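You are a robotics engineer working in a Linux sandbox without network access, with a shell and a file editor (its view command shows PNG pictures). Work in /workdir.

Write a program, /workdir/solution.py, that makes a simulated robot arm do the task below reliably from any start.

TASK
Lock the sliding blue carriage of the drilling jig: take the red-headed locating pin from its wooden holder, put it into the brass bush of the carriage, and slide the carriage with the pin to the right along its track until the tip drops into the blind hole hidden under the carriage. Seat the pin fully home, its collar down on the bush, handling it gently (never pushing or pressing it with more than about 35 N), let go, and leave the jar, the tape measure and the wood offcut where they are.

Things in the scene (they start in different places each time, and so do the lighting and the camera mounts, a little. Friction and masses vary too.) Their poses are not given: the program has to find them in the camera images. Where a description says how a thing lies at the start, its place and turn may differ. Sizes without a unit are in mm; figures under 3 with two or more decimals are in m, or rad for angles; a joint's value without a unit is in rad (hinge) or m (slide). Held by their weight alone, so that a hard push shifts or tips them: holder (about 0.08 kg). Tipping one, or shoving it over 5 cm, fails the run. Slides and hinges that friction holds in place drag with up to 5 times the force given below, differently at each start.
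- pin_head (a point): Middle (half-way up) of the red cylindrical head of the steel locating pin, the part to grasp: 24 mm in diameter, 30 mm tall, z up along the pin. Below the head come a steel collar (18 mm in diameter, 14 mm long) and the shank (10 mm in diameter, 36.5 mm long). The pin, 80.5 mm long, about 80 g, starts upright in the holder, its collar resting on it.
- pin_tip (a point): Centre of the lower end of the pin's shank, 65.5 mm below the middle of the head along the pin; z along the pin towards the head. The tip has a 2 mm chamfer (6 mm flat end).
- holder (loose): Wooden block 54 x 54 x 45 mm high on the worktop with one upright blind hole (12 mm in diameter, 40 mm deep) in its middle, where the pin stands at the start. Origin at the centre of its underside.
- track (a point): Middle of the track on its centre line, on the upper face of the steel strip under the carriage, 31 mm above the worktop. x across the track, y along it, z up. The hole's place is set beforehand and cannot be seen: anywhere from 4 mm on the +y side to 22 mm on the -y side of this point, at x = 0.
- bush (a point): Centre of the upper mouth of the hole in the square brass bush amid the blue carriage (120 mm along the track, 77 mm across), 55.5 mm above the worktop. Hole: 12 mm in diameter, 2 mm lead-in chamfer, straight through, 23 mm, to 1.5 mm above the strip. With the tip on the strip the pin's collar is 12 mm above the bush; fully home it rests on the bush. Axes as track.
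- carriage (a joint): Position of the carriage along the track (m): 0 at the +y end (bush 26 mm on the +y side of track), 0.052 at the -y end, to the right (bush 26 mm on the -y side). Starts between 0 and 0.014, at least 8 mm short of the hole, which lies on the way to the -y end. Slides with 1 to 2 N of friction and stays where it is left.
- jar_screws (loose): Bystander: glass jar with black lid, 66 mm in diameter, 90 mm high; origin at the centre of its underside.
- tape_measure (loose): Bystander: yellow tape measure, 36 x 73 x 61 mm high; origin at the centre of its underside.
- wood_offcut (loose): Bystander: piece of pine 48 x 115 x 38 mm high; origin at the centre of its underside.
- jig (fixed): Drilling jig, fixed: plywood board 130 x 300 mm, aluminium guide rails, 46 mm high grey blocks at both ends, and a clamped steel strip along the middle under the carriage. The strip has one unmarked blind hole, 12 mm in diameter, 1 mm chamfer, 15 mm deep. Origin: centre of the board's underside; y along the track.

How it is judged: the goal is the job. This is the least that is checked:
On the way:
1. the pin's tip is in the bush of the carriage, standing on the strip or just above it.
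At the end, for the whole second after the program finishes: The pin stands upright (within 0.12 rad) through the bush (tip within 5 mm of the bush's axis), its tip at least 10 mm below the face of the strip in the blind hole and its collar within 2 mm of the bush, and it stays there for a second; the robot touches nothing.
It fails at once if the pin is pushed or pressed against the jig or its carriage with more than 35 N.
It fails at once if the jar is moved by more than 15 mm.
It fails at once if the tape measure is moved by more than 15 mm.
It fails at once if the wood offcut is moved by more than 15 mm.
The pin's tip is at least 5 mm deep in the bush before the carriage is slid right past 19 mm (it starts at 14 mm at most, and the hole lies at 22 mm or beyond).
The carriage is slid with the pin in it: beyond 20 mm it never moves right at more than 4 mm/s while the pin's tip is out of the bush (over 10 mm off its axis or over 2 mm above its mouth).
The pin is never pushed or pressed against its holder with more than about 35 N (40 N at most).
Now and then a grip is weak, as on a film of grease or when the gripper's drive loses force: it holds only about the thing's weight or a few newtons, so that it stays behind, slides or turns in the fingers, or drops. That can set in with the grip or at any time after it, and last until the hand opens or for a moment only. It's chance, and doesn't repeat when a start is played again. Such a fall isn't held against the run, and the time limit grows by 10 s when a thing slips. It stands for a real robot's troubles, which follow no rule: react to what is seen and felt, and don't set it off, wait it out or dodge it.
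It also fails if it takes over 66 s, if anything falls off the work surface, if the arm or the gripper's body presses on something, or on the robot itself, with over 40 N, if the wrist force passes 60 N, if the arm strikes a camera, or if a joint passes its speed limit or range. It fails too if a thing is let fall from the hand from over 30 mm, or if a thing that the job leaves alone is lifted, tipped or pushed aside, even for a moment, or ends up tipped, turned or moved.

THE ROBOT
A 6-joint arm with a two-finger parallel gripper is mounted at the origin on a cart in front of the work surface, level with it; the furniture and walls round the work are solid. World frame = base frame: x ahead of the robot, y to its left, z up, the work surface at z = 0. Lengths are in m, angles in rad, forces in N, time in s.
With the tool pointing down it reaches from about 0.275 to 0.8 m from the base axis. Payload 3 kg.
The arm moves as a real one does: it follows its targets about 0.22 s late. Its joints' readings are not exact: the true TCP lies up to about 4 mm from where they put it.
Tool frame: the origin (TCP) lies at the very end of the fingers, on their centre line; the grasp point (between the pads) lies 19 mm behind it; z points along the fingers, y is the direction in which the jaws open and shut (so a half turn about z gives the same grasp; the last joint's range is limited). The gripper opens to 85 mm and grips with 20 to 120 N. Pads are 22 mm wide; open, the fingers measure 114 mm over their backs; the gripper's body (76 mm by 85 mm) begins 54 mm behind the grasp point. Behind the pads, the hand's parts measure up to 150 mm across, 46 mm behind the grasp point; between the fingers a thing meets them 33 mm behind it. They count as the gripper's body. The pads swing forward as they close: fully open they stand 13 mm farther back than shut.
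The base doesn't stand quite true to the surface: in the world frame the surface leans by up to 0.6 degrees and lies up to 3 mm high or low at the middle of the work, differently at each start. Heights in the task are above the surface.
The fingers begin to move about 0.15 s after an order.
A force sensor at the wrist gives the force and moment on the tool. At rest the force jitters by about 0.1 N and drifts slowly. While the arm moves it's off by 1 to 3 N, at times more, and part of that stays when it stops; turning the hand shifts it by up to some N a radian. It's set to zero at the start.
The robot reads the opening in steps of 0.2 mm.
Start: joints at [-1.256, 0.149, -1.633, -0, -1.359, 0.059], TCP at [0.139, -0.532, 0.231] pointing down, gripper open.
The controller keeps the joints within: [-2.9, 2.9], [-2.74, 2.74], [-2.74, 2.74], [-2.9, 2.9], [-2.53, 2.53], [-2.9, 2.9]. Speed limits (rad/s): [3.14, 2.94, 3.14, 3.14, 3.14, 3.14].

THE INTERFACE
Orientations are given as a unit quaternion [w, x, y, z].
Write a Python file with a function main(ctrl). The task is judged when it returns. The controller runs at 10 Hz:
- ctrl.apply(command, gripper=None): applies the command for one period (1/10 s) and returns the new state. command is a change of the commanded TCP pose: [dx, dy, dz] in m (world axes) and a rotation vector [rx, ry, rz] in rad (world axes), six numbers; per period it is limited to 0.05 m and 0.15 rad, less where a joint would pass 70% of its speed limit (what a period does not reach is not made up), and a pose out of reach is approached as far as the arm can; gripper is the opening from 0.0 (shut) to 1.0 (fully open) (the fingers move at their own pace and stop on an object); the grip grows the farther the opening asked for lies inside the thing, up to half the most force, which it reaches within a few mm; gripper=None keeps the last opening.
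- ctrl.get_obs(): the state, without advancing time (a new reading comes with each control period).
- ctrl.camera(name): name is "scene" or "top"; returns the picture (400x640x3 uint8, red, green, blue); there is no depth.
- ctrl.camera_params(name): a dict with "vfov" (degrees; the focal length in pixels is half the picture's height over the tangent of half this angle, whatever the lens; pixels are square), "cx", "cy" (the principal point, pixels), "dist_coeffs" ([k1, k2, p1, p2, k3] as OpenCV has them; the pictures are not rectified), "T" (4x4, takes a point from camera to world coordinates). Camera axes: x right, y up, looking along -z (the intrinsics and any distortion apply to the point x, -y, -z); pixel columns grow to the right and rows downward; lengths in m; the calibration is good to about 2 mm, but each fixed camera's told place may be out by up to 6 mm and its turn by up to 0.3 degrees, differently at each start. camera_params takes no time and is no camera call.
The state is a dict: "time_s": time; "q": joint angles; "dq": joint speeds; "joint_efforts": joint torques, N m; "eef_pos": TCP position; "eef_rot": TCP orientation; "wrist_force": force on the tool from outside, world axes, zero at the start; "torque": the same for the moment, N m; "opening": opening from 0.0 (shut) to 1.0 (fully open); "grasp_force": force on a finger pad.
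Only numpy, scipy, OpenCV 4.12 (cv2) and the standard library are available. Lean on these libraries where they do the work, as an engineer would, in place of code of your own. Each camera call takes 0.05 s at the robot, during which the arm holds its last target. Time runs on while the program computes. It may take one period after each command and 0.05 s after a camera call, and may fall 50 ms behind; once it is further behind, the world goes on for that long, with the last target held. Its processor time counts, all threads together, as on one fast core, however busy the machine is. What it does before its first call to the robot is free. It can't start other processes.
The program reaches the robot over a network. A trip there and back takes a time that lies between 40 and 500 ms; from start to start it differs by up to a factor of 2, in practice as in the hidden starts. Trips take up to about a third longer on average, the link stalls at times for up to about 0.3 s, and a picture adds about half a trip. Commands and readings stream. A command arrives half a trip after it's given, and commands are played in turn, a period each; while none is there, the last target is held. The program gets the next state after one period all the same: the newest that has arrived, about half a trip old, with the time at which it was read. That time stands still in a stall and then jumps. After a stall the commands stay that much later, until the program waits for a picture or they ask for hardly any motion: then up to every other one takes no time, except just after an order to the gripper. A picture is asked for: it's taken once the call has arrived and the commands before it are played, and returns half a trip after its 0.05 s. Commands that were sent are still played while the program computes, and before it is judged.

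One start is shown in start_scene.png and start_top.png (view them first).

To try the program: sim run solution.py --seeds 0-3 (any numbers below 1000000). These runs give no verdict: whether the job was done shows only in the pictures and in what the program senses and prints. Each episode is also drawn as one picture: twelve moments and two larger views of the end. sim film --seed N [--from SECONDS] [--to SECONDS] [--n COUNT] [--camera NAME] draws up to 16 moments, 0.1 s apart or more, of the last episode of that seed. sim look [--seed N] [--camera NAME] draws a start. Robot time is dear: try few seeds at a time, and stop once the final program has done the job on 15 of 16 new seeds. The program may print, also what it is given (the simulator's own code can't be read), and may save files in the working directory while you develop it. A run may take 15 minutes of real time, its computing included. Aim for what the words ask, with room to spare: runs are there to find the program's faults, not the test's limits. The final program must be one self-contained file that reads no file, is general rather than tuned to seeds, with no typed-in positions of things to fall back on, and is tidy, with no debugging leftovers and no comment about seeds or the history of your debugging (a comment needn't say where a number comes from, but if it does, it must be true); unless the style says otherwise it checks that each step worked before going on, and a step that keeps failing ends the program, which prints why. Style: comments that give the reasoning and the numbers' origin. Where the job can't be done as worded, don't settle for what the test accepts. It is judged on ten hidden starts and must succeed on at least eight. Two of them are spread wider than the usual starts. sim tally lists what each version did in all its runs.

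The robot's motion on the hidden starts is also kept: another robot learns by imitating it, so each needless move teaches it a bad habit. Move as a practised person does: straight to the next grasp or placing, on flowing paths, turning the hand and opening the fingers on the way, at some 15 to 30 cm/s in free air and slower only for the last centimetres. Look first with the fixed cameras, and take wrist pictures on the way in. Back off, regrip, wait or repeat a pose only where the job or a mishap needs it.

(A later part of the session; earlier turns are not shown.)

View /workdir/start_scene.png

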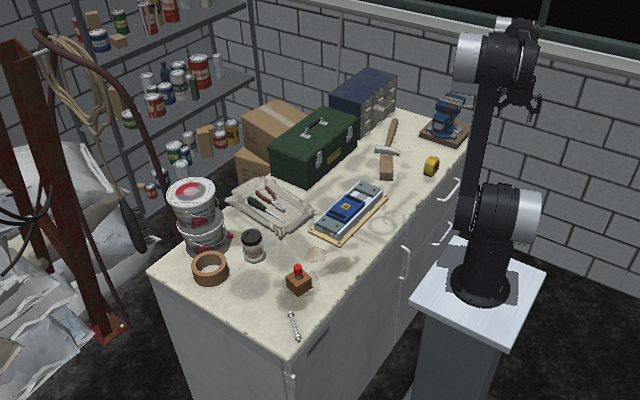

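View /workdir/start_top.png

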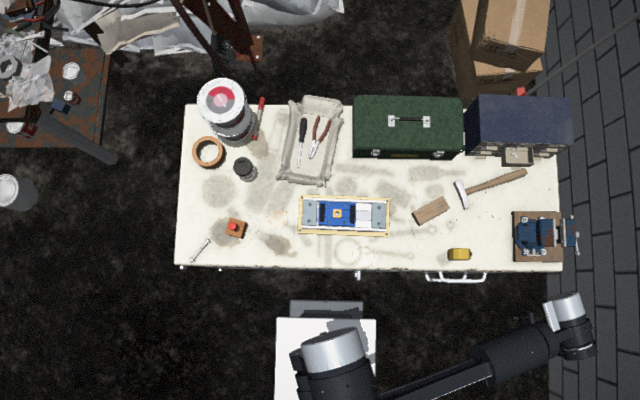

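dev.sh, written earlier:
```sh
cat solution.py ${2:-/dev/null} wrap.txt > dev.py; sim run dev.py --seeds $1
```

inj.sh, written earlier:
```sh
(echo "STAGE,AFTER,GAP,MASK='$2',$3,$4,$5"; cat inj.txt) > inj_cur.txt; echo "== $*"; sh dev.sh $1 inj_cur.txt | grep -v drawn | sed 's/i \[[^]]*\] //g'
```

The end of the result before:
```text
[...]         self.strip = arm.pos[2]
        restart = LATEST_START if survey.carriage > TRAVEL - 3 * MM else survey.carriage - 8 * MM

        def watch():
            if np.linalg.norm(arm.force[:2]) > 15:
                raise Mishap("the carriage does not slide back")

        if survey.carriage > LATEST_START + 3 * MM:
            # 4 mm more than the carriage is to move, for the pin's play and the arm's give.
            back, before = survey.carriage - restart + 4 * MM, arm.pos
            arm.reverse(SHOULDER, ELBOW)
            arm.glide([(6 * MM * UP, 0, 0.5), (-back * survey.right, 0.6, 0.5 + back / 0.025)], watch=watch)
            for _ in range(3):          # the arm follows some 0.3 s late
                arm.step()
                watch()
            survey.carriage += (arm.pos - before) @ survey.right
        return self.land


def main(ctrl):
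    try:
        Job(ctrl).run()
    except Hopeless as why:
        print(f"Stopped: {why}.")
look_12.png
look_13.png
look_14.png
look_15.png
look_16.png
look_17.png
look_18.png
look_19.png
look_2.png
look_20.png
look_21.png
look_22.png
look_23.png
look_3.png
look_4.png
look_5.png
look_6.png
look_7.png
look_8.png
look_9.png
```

```bash
cd /workdir && sed -n 310,585p solution.py; ls -t pics | head
```

```bash
cd /workdir && sim tally | tail -40
```

```text
        cam, error = self.cams[k], x[self.CAMS[k]]
        return cam.project(point + error[:3] + np.cross(error[3:], point - cam.pos))

    def above_worktop(self, x, xy, height):
        return np.array([*xy, height + x[self.TOP] @ [1, *(xy - self.middle)]])

    def pin(self, x):
        return self.above_worktop(x, x[self.PIN][:2], x[self.PIN][2])

    def bush(self, x):
        slid = (self.carriage - self.carriage_start) * self.right[:2]
        return self.above_worktop(x, x[self.BUSH] + slid, BUSH_Z)

    def true_tcp(self, x, reading):
        return reading + x[self.ARM].reshape(3, 3) @ [1, *(reading[:2] - self.middle)]

    def held_head(self, x, pos, rot):
        pos0, rot0 = self.grasp         # closing centres the head along the tool's y axis only
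        in_hand = rot0.inv().apply(self.pin(x) - self.true_tcp(x, pos0)) * [1, 0, 1]
        return self.true_tcp(x, pos) + rot.apply(in_hand) + x[self.SLIP]

    # Best estimates, in terms of the arm's readings.

    def standing_head(self, in_bush):
        """The head's middle, with the pin in its holder or upright on the strip."""
        head = self.bush(self.x) + (STRIP_Z + HEAD_TO_TIP - BUSH_Z) * UP if in_bush else self.pin(self.x)
        return 2 * head - self.true_tcp(self.x, head)

    def tip_to_bush(self, pos, rot):
        return self.bush(self.x) - self.held_head(self.x, pos, rot) + HEAD_TO_TIP * UP

    def slip(self):
        """How far the pin has slid along the fingers since it was gripped."""
        return abs(self.x[self.SLIP][2])

    # What later pictures and events add.

    def gripped(self, pos, rot):
        self.grasp = pos, rot
        self.forget(self.SLIP, 0, [0.4 * MM] * 3)

    def see_hand(self, image, pos):
        pixel = fit_hand(self.scene, image, pos)
        if pixel is None:
            print("The hand's outline is unclear; going by the cameras' calibration.")
        else:
            self.observe(lambda x: self.pixel(x, self.true_tcp(x, pos)), pixel, [0.25, 0.45])

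    def see_held_head(self, image, pos, rot, tip_on_bush=False):
        """Update the head's place in the hand; False if the head is not seen there."""
        def model(x):
            return self.pixel(x, self.held_head(x, pos, rot))

        pixel = nearest(red_blobs(self.scene, image), model(self.x), 14)
        if pixel is None:
            return False
        # Up to 1.5 pixels is explained by the filter's own spread; more means a slip.
        if tip_on_bush or np.linalg.norm(pixel - model(self.x)) > 1.5:
            self.P[self.SLIP, self.SLIP] += np.diag(np.square([2 * MM, 2 * MM, 15 * MM]))
        if tip_on_bush:                 # touch gives the height, so the picture gives the depth
            self.observe(lambda x: self.held_head(x, pos, rot)[2] - self.bush(x)[2], HEAD_TO_TIP - MM, MM)
        self.observe(model, pixel, 0.3)
        return True

    def see_carriage(self, image):
        """Find the carriage along the track by its near half, which the hand does not hide."""
        def tint(im):
            return blueness(im) / (im[..., 0] + im[..., 2] + 40)

        patch = self.first_bush + (grid(28 * MM, 26 * MM, 2 * MM) + [0, 31 * MM]) @ track_axes(self.yaw)
        places = np.arange(-2 * MM, TRAVEL + 2 * MM, 0.5 * MM)
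        shifts = np.outer(places - self.carriage_start, self.right)[:, None, None]
        before = sample(tint(self.first_image), self.scene.project(patch))
        now = sample(tint(image), self.scene.project(patch + shifts))
        score = [np.corrcoef(before.ravel(), view.ravel())[0, 1] for view in now]
        if max(score) > 0.6:
            self.carriage = places[np.argmax(score)]

    def see_pin_in_bush(self, image):
        """How far above home the pin stands in the bush; None if it is not there."""
        self.see_carriage(image)
        home = self.bush(self.x) + (HEAD_AT_HOME - BUSH_Z) * UP
        low, high = self.pixel(self.x, home), self.pixel(self.x, home + SEAT_DROP * UP)
        pixel = nearest(red_blobs(self.scene, image), (low + high) / 2, 5)  # a loose pin may lean by 2 pixels
        if pixel is None:
            return None
        height = SEAT_DROP * (pixel - low) @ (high - low) / np.sum((high - low) ** 2)
        return height

    def see_pin_in_holder(self, image):
        expected = self.pixel(self.x, self.above_worktop(self.x, self.holder[:2], HEAD_IN_HOLDER))
        pixel = nearest(red_blobs(self.scene, image), expected, 5)          # the holder may have shifted
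        if pixel is not None:
            self.forget(self.PIN, self.holder, [30 * MM, 30 * MM, 0.3 * MM])
            self.observe(lambda x: self.pixel(x, self.pin(x)), pixel, 0.3)
            self.holder = self.x[self.PIN].copy()
        return pixel is not None


# ---------------------------------------------------------------- motion

def ease(t, duration):
    """Share of a stroke that is done at time t: smooth ramps, and a steady speed between them."""
    ramp = min(0.8, duration / 2)

    def ramped(s):
        u = np.clip(s / ramp, 0, 1)
        return ramp * (u ** 3 - u ** 4 / 2) + max(s - ramp, 0)

    t = np.clip(t, 0, duration)
    return (ramped(t) - ramped(t - duration + ramp)) / (duration - ramp)


def stroke_time(delta):
    """Long strokes cruise at 28 cm/s; short ones are all ramp and stay below that."""
    cruise = np.linalg.norm(delta) / 0.28
    return cruise + 0.8 if cruise > 0.8 else max(0.4, 1.6 * (cruise / 0.8) ** 0.4)


class Arm:
    """Keeps the commanded pose and the latest readings.

    Shoulder and elbow have heavy friction. In free air their servos overcome it within a
    second of a reversal, but above about 5 N of contact force they act as plain springs, and
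    a reversing joint stands still for 10 mrad while the other one presses on: some 25 N more
    on the pin. So neither joint is asked to reverse while the pin is loaded.
    """

    def __init__(self, ctrl):
        self.ctrl = ctrl
        self.bias = np.zeros(3)
        self.read(ctrl.get_obs())
        self.target, self.target_rot = self.pos.copy(), self.rot
        self.sag = np.zeros(3)          # reading less target, at rest
        self.fresh = True               # False while the link stalls
        self.holding = False
        self.can_let_go = True          # whether the holder or the bush would keep the pin upright
        self.queued = []                # twists to be added to the next steps

    def read(self, obs):
        self.obs = obs
        self.pos = np.array(obs["eef_pos"])
        self.rot = Rotation.from_quat(np.roll(obs["eef_rot"], -1))
        self.force = np.array(obs["wrist_force"]) - self.bias
        self.gap = obs["opening"] * STROKE

    def tare(self):
        self.bias, self.force = self.bias + self.force, np.zeros(3)

    def lag(self):
        return self.pos - self.sag - self.target

    def push(self):
        """Upward force beyond what rubbing on the bush's wall explains (friction about 0.5)."""
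        return self.force[2] - 0.5 * np.linalg.norm(self.force[:2])

    def step(self, twist=np.zeros(6), jaws=None):
        if self.queued:
            twist = twist + self.queued.pop(0)
        self.target = self.target + twist[:3]
        self.target_rot = Rotation.from_rotvec(twist[3:]) * self.target_rot
        before = self.obs["time_s"]
        self.read(self.ctrl.apply(twist, None if jaws is None else jaws / STROKE))
        self.fresh = self.obs["time_s"] > before
        if self.holding and self.gap < JAWS_EMPTY:
            self.holding = False
            raise Mishap("the pin has left the fingers")
        # A sound grip reads about 60 N. In mid-air a weak one is carried on to the bush.
        if self.holding and self.can_let_go and self.obs["grasp_force"] < 35:
            raise Mishap("the grip has gone weak")

    def glide(self, strokes, rot=None, turn_from=0.0, jaws=None, watch=None):
        """One flowing move out of overlapping strokes (displacement, start time, duration)."""
        turn = np.zeros(3) if rot is None else (rot * self.target_rot.inv()).as_rotvec()
        # A turn peaks at twice its mean rate; this keeps it under the 1.5 rad/s that is allowed.
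        total = max(turn_from + np.linalg.norm(turn) / 0.65, *(start + T for _, start, T in strokes))
        strokes = [(np.r_[delta, 0, 0, 0], *timing) for delta, *timing in strokes]
        strokes.append((np.r_[0, 0, 0, turn], turn_from, total - turn_from))
        for t in np.arange(0, total - 1e-6, DT):
            self.step(sum(twist * (ease(t + DT - start, duration) - ease(t - start, duration))
                          for twist, start, duration in strokes), jaws if t == 0 else None)
            if watch:
                watch()

    def settle(self, tolerance):
        for _ in range(15):
            if np.linalg.norm(self.lag()) < tolerance and not self.queued:
                return
            self.step()

    def photograph(self, cam):
        self.settle(5 * MM)             # the rest dies away while the call is on its way
        image = cam.shoot()
        self.read(self.ctrl.get_obs())
        return image

    def close(self):
        self.step(jaws=JAWS_SHUT)
        for _ in range(15):
            gap = self.gap
            self.step()
            if self.obs["grasp_force"] > 45 or (self.fresh and gap < 25 * MM):
                break
        if not JAWS_EMPTY < self.gap < 28 * MM:
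            raise Mishap("the fingers have not closed on the pin's head")
        self.holding = self.can_let_go = True

    def open(self):
        self.holding = False
        self.step(jaws=JAWS_OPEN)
        for _ in range(15):
            if self.gap > 27 * MM:
                return
            self.step()
        raise Mishap("the fingers do not open")

    def lifting(self, joint):
        """The twist per radian of one pitch joint alone, in the sense that raises the hand."""
        out, bend = unit(self.pos * FLAT), self.obs["q"][SHOULDER]
        pivot = {SHOULDER: SHOULDER_Z * UP,
                 ELBOW: SHOULDER_Z * UP + UPPER_ARM * (np.sin(bend) * out + np.cos(bend) * UP),
                 WRIST: self.pos - self.rot.apply([0, 0, WRIST_TO_TCP])}[joint]
        axis = np.cross(out, UP)
        return np.r_[np.cross(axis, self.pos - pivot), axis]

    def lowering(self, joint):
        """The twist per metre that lowers the shank straight down by one joint and the wrist.

        It tilts the pin by less than 2 mrad per mm, well within its play in the bush.
        """
        twists = np.array([self.lifting(joint), self.lifting(WRIST)])
        shank = twists[:, :3] + np.cross(twists[:, 3:], -35 * MM * UP)
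        return np.linalg.solve([shank @ unit(self.pos * FLAT), shank @ UP], [0, -1]) @ twists

    def reverse(self, *joints):
        """Lead these joints upward for 0.3 s, which takes up their friction but hardly moves them.

        In free air a reversal was measured to need about 2 mrad s of servo error.
        """
        twist = sum(self.lifting(joint) for joint in joints)
        self.queued = [6.8e-3 * twist, 0, 0, -5.6e-3 * twist]

    def hurry_down(self, height, aside=np.zeros(3)):
        """Go down to where contact becomes possible, putting a sideways offset right early on."""
        speed = 0.0
        while (room := self.target[2] + self.sag[2] - height) > 0.3 * MM and self.push() < 3.5:
            speed = min(speed + 1.5 * MM, 5 * MM, max(0.55 * room, 0.4 * MM), room)
            aside = 0.5 * aside
            self.step(speed * DOWN + np.r_[aside, 0, 0, 0])

    def feel_down(self, twist, speed, floor, limit):
        """Go down until the push passes the limit (True) or the TCP passes the floor (False).

        A reaction takes about 0.4 s and the arm gives 10 to 17 N per mm, so each mm/s adds
        some 5 N to the limit: hence the low speeds, and no motion on stale readings.
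        """
        for _ in range(120):
            if self.pos[2] < floor:
                return False
            if self.push() > limit or np.linalg.norm(self.force) > 25:
                return True
            self.step(twist * (1.5 * MM if self.push() > 2.5 else speed) * DT * self.fresh)
        raise Mishap("the hand does not go down")


# ---------------------------------------------------------------- the job

class Job:
    """Each stage returns the next one; a Mishap leads to take_stock."""

    def __init__(self, ctrl):
        self.survey = self.first_look(ctrl)
        self.arm = Arm(ctrl)
        self.in_bush = False            # whether the pin's tip has gone into the bush
        self.strip = None               # the TCP's height with the tip on the strip
        self.effort_down = None         # the joint torques while sinking freely
film_47_107.png
film_47_106.png
film_47_105.png
film_47_104.png
film_47_103.png
film_47_102.png
film_47_101.png
film_47_100.png
film_39_16.png
film_38_15.png
```

```text
versions 1-6: 14 runs
version 7, dev.py: 8 runs, on seeds 4-11; peak wrist force 25 N, highest fall 0 mm, largest shift of a thing to be left alone 5 mm
version 8, dev.py: 8 runs, on seeds 6,12-18; peak wrist force 37 N, highest fall 6 mm, largest shift of a thing to be left alone 3 mm
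version 9, dev.py: 1 runs, on seeds 12; peak wrist force 21 N, highest fall 0 mm, largest shift of a thing to be left alone 3 mm
version 10, dev.py: 1 runs, on seeds 5; peak wrist force 21 N, highest fall 1 mm, largest shift of a thing to be left alone 2 mm
version 11, dev.py: 1 runs, on seeds 8; peak wrist force 19 N, highest fall 0 mm, largest shift of a thing to be left alone 0 mm
version 12, dev.py: 1 runs, on seeds 10; peak wrist force 28 N, highest fall 0 mm, largest shift of a thing to be left alone 1 mm
version 13, dev.py: 1 runs, on seeds 7; peak wrist force 17 N, highest fall 0 mm, largest shift of a thing to be left alone 11 mm
version 14, dev.py: 1 runs, on seeds 8; peak wrist force 21 N, highest fall 0 mm, largest shift of a thing to be left alone 2 mm
version 15, dev.py: 1 runs, on seeds 13; peak wrist force 30 N, highest fall 0 mm, largest shift of a thing to be left alone 0 mm
version 16, dev.py: 1 runs, on seeds 15; peak wrist force 21 N, highest fall 0 mm, largest shift of a thing to be left alone 0 mm
version 17, dev.py: 1 runs, on seeds 16; peak wrist force 20 N, highest fall 0 mm, largest shift of a thing to be left alone 0 mm
version 18, solution.py as it stands: 8 runs, on seeds 100-107; peak wrist force 27 N, highest fall 12 mm, largest shift of a thing to be left alone 15 mm
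```

View /workdir/pics/film_47_105.png

```bash
cd /workdir && sim --help; sim tally --help; sim film --help; ls -t /tmp/bash_jobs.*/ | head -5; grep -l "seed 105" /tmp/bash_jobs.*/*/stdout | tail -2 | xargs cat | head -80
```

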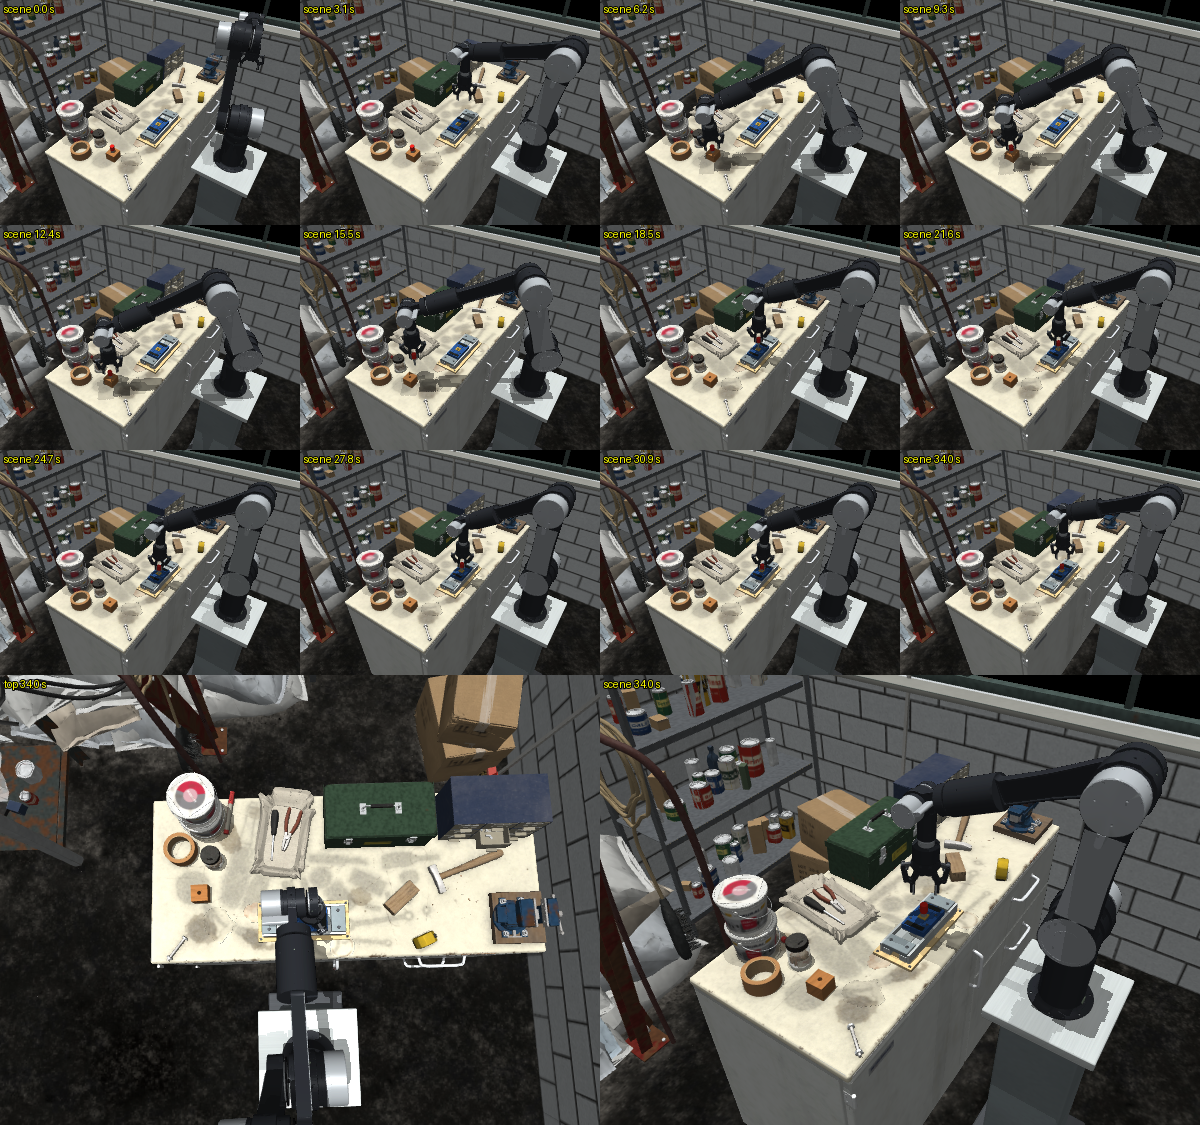

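```text
usage: sim [-h] {run,look,film,tally} ...

positional arguments:
  {run,look,film,tally}

options:
  -h, --help            show this help message and exit
usage: sim tally [-h] [program]

positional arguments:
  program

options:
  -h, --help  show this help message and exit
usage: sim film [-h] [--seed SEED] [--from START] [--to STOP] [--n N]
                [--camera CAMERA]

options:
  -h, --help       show this help message and exit
  --seed SEED
  --from START
  --to STOP
  --n N
  --camera CAMERA
0accc2c1ea68
```

```bash
cd /workdir && for s in 100 101 102 103 104 105 106 107; do sim film --seed $s --n 2 --camera top; done; python3 -c "
import cv2,glob
for f in sorted(glob.glob('pics/*10[0-7]*')): print(f, cv2.imread(f).shape)"
```

```text
picture: /workdir/pics/part_0_100.png
picture: /workdir/pics/part_1_101.png
picture: /workdir/pics/part_2_102.png
picture: /workdir/pics/part_3_103.png
picture: /workdir/pics/part_4_104.png
picture: /workdir/pics/part_5_105.png
picture: /workdir/pics/part_6_106.png
picture: /workdir/pics/part_7_107.png
pics/film_47_100.png (1125, 1200, 3)
pics/film_47_101.png (1125, 1200, 3)
pics/film_47_102.png (1125, 1200, 3)
pics/film_47_103.png (1125, 1200, 3)
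pics/film_47_104.png (1125, 1200, 3)
pics/film_47_105.png (1125, 1200, 3)
pics/film_47_106.png (1125, 1200, 3)
pics/film_47_107.png (1125, 1200, 3)
pics/part_0_100.png (450, 1200, 3)
pics/part_1_101.png (450, 1200, 3)
pics/part_2_102.png (450, 1200, 3)
pics/part_3_103.png (450, 1200, 3)
pics/part_4_104.png (450, 1200, 3)
pics/part_5_105.png (450, 1200, 3)
pics/part_6_106.png (450, 1200, 3)
pics/part_7_107.png (450, 1200, 3)
```

```bash
cd /workdir && python3 -c "
import cv2,numpy as np
rows=[]
for i in range(8):
    im=cv2.imread(f'pics/part_{i}_{100+i}.png'); a,b=im[:,:600],im[:,600:]
    d=cv2.addWeighted(a,0.5,255-b,0.5,0)
    rows.append(cv2.resize(d[90:320,120:590],None,fx=1.7,fy=1.7))
cv2.imwrite('z.png',np.vstack([np.hstack(rows[i:i+2]) for i in range(0,8,2)]))"
```

View /workdir/z.png

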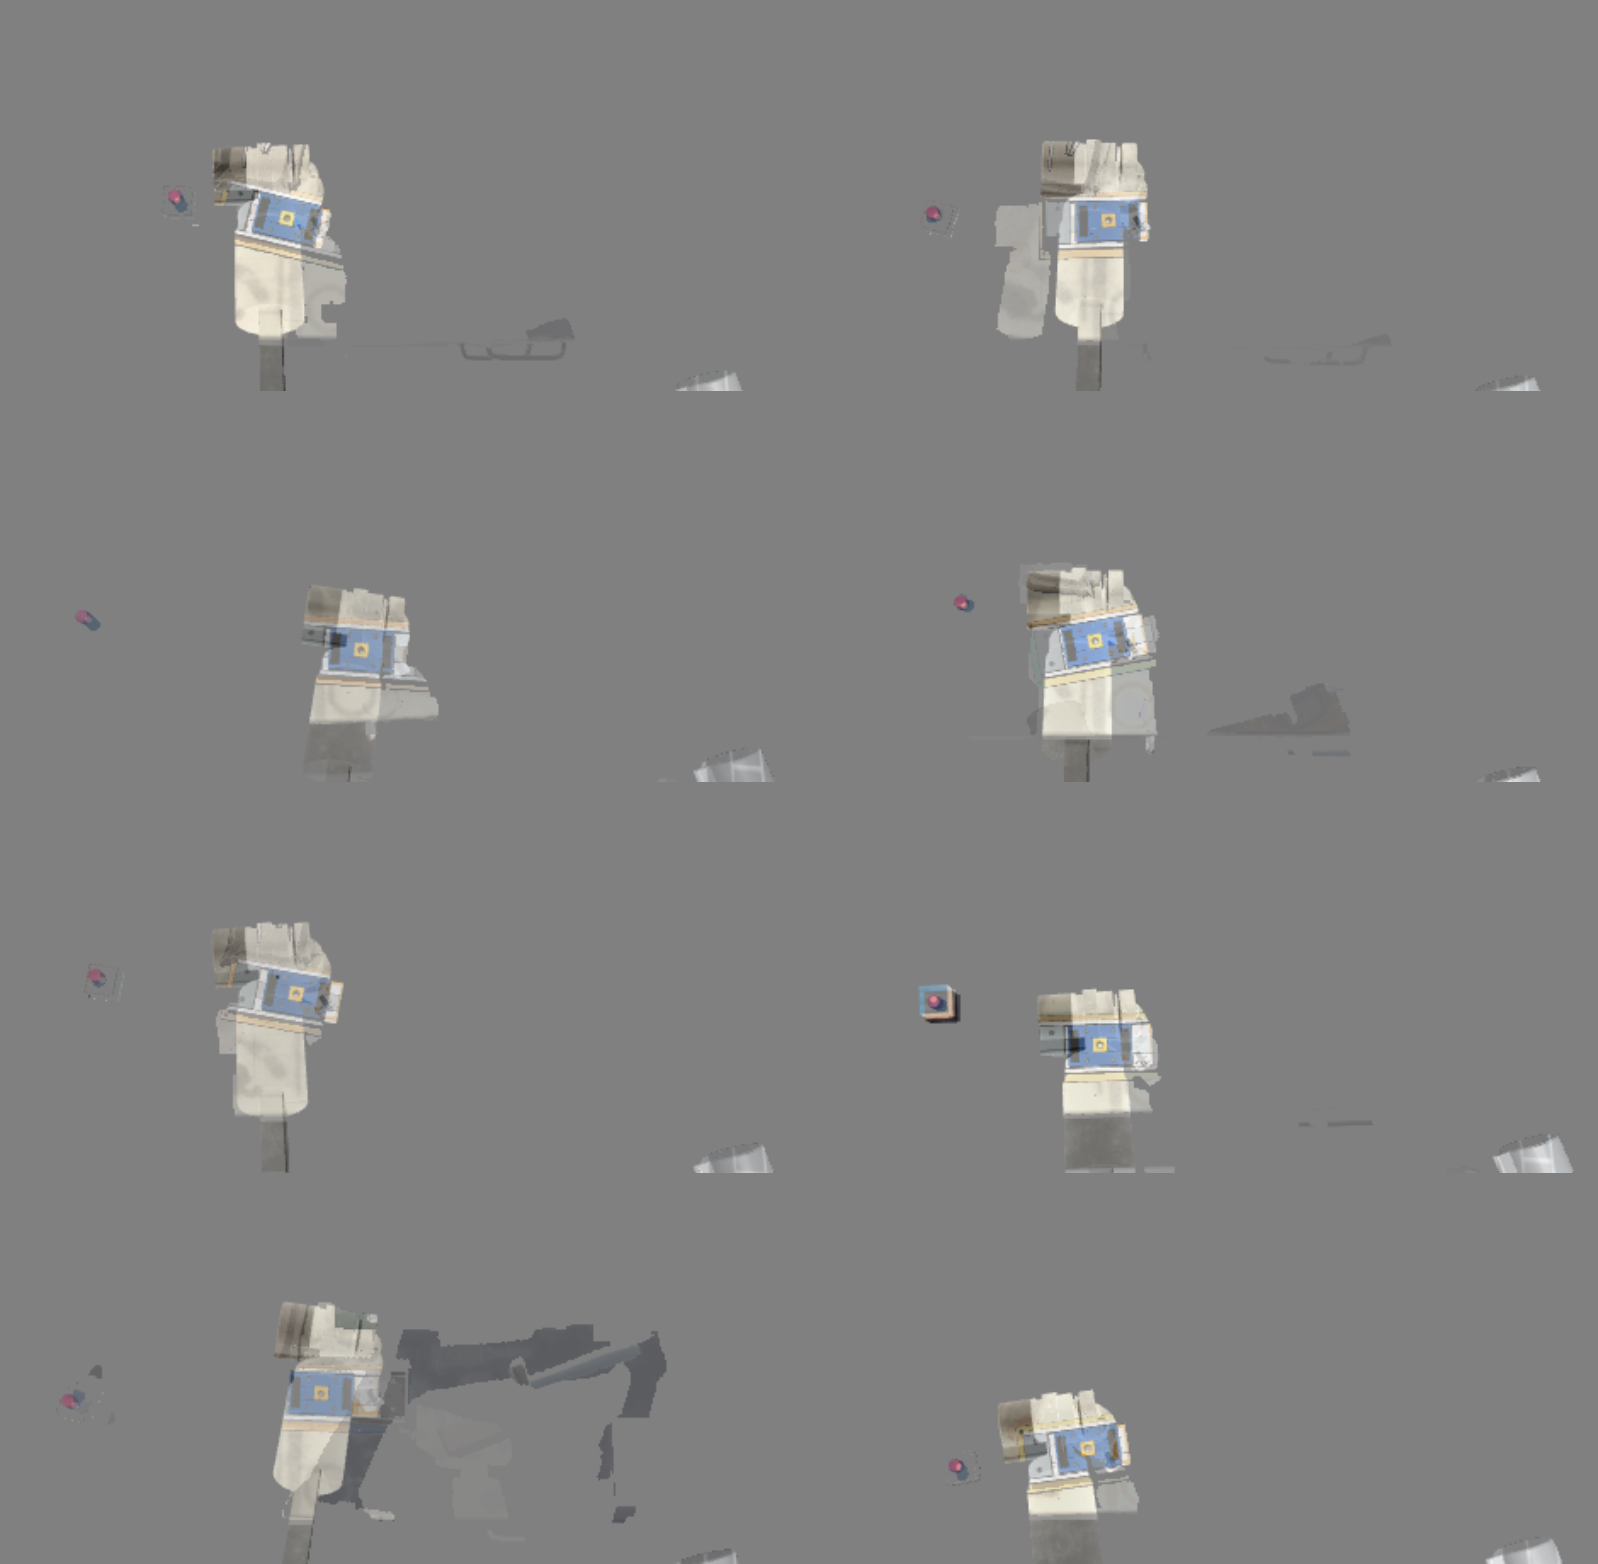

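```bash
cd /workdir && sim film --seed 105 --from 6 --to 15 --n 16 --camera scene; cat inj.sh; cat dev.sh; cat show.py; ls *.py; ls d | tail -30
```

```text
picture: /workdir/pics/part_8_105.png
(echo "STAGE,AFTER,GAP,MASK='$2',$3,$4,$5"; cat inj.txt) > inj_cur.txt; echo "== $*"; sh dev.sh $1 inj_cur.txt | grep -v drawn | sed 's/i \[[^]]*\] //g'
cat dbg.py ${2:-/dev/null} wrap.txt > dev.py; sim run dev.py --seeds $1
import pickle,sys,numpy as np
D=pickle.load(open('d/r_%s.pkl'%sys.argv[1],'rb')); a,b=(float(x) for x in sys.argv[2:4])
F=lambda v,p=1:' '.join('%.*f'%(p,x) for x in v)
for c,g,o,n in D['L']:
    if a<=o['time_s']<=b: print('%.2f'%o['time_s'],F(o['eef_pos']*1000),'| d',F((o['eef_pos']-c)*1000),'| F',F(o['wrist_force']),'| %.1f %.0f'%(o['opening']*85,o['grasp_force']),'T',F(o['joint_efforts'][1:3],0),n[0] if n else '')
dbg.py
dev.py
ent.py
ex1.py
ex2.py
grab.py
idn.py
jt.py
kin.py
ov.py
pv.py
rp.py
show.py
solution.py
t.py
vis0.py
z.py
e2_282db.pkl
e2_78c86.pkl
ex1.pkl
g0_38324.pkl
g1_38893.pkl
r_0c706.pkl
r_1083b.pkl
r_1928b.pkl
r_282db.pkl
r_4837c.pkl
r_4cc36.pkl
r_55db6.pkl
r_75086.pkl
r_78c86.pkl
r_79caa.pkl
r_8123b.pkl
r_8438c.pkl
r_85a76.pkl
r_93ecd.pkl
r_a1022.pkl
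r_a56e2.pkl
r_eafb0.pkl
r_ee73c.pkl
r_f120c.pkl
```

View /workdir/pics/part_8_105.png

```bash
cd /workdir && cat inj.txt wrap.txt; python3 -c "
import pickle,glob,numpy as np
for f in sorted(glob.glob('d/r_*.pkl')):
    D=pickle.load(open(f,'rb')); L=D['L']
    cl=[round(o['time_s'],1) for c,g,o,n in L if g is not None and g<0.3]
    print(f,cl,round(L[-1][2]['time_s'],1))
"
```

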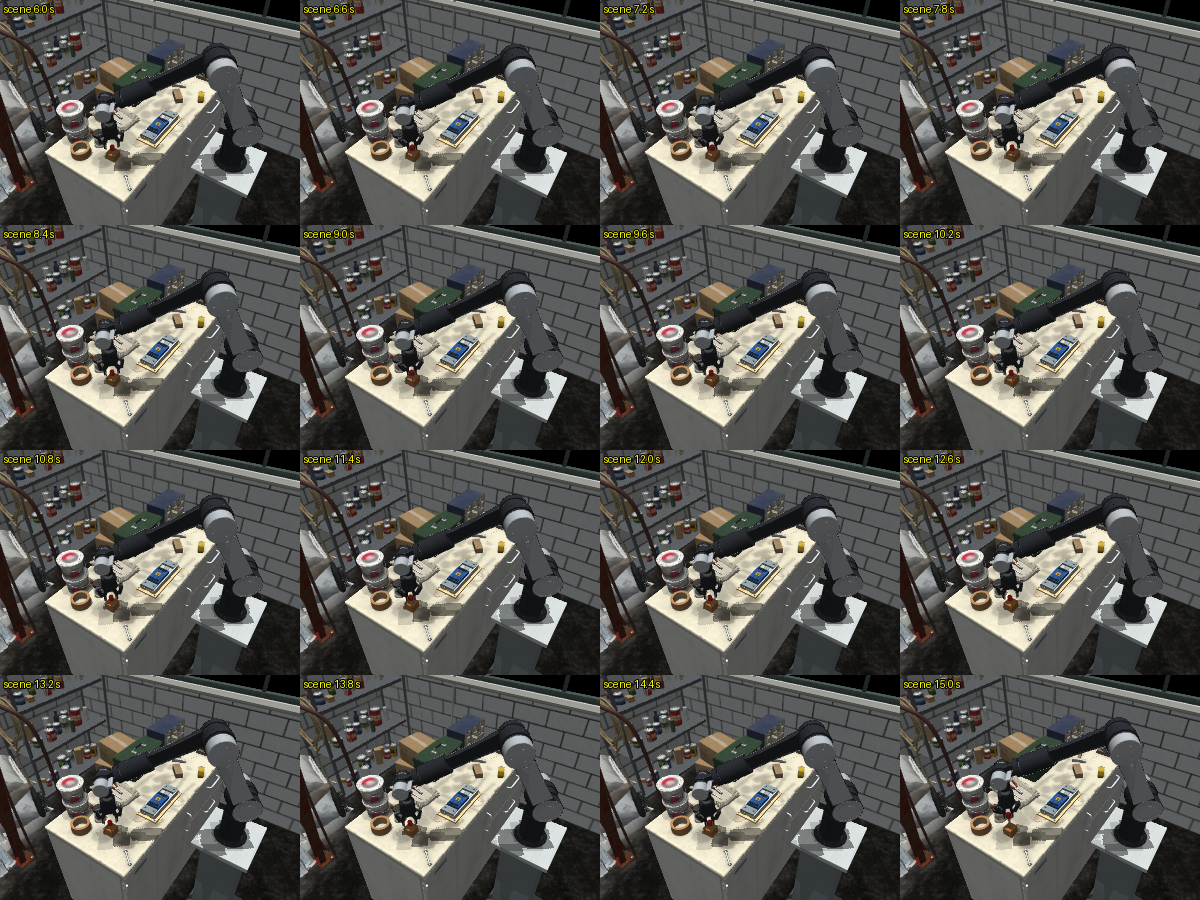

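```text

_step=Arm.step;_read=Arm.read;_ttb=Survey.tip_to_bush
_I={'state':0,'n':0}
def _stage():
    import sys
    f=sys._getframe();n=[]
    while f: n.append(f.f_code.co_name);f=f.f_back
    return n
def step(self,twist=np.zeros(6),jaws=None):
    if _I['state']==1 and jaws is not None: _I['state']=2
    if _I['state']==0 and STAGE in _stage():
        _I['n']+=1
        if _I['n']>=AFTER: _I['state']=1;jaws=GAP*MM;print('<INJ %.1f>'%self.obs['time_s'],end=' ')
    _step(self,twist,jaws)
def read(self,obs):
    if _I['state']==1 and MASK: obs=dict(obs,grasp_force=59.)
    _read(self,obs)
def ttb(self,pos,rot):
    d=_ttb(self,pos,rot)
    if STAGE=='aim' and 'insert' in _stage() and _I['state']==0: _I['state']=2;d=d+np.array([-4,6.5,0])*MM
    return d
Arm.step=step;Arm.read=read;Survey.tip_to_bush=ttb

_main=main
def main(ctrl):
    import pickle,os,sys,hashlib
    class W:
        def __init__(s): s.L=[];s.P=[];s.c=np.zeros(3)
        def __getattr__(s,k): return getattr(ctrl,k)
        def apply(s,c,g=None):
            o=ctrl.apply(c,g); s.c=s.c+c[:3]
            f=sys._getframe(1); n=[]
            while f and f.f_code.co_name!='_x' and len(n)<5: n.append(f.f_code.co_name); f=f.f_back
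            s.L.append((s.c,np.array(c),o,[k for k in n if k not in('step','main','run','glide')][:2])); return o
        def camera(s,n):
            i=ctrl.camera(n); s.P.append((n,i,ctrl.get_obs())); return i
    w=W(); o0=ctrl.get_obs(); w.c=np.array(o0['eef_pos'])
    par={n:ctrl.camera_params(n) for n in('scene','top')}
    try: _main(w)
    finally:
        k=hashlib.md5(np.array(par['top']['T']).tobytes()).hexdigest()[:5]
        pickle.dump(dict(L=w.L,P=w.P,par=par),open('d/r_%s.pkl'%k,'wb')); print('LOG',k)
Traceback (most recent call last):
  File "<string>", line 5, in <module>
    cl=[round(o['time_s'],1) for c,g,o,n in L if g is not None and g<0.3]
                                                                   ^^^^^
ValueError: The truth value of an array with more than one element is ambiguous. Use a.any() or a.all()
```

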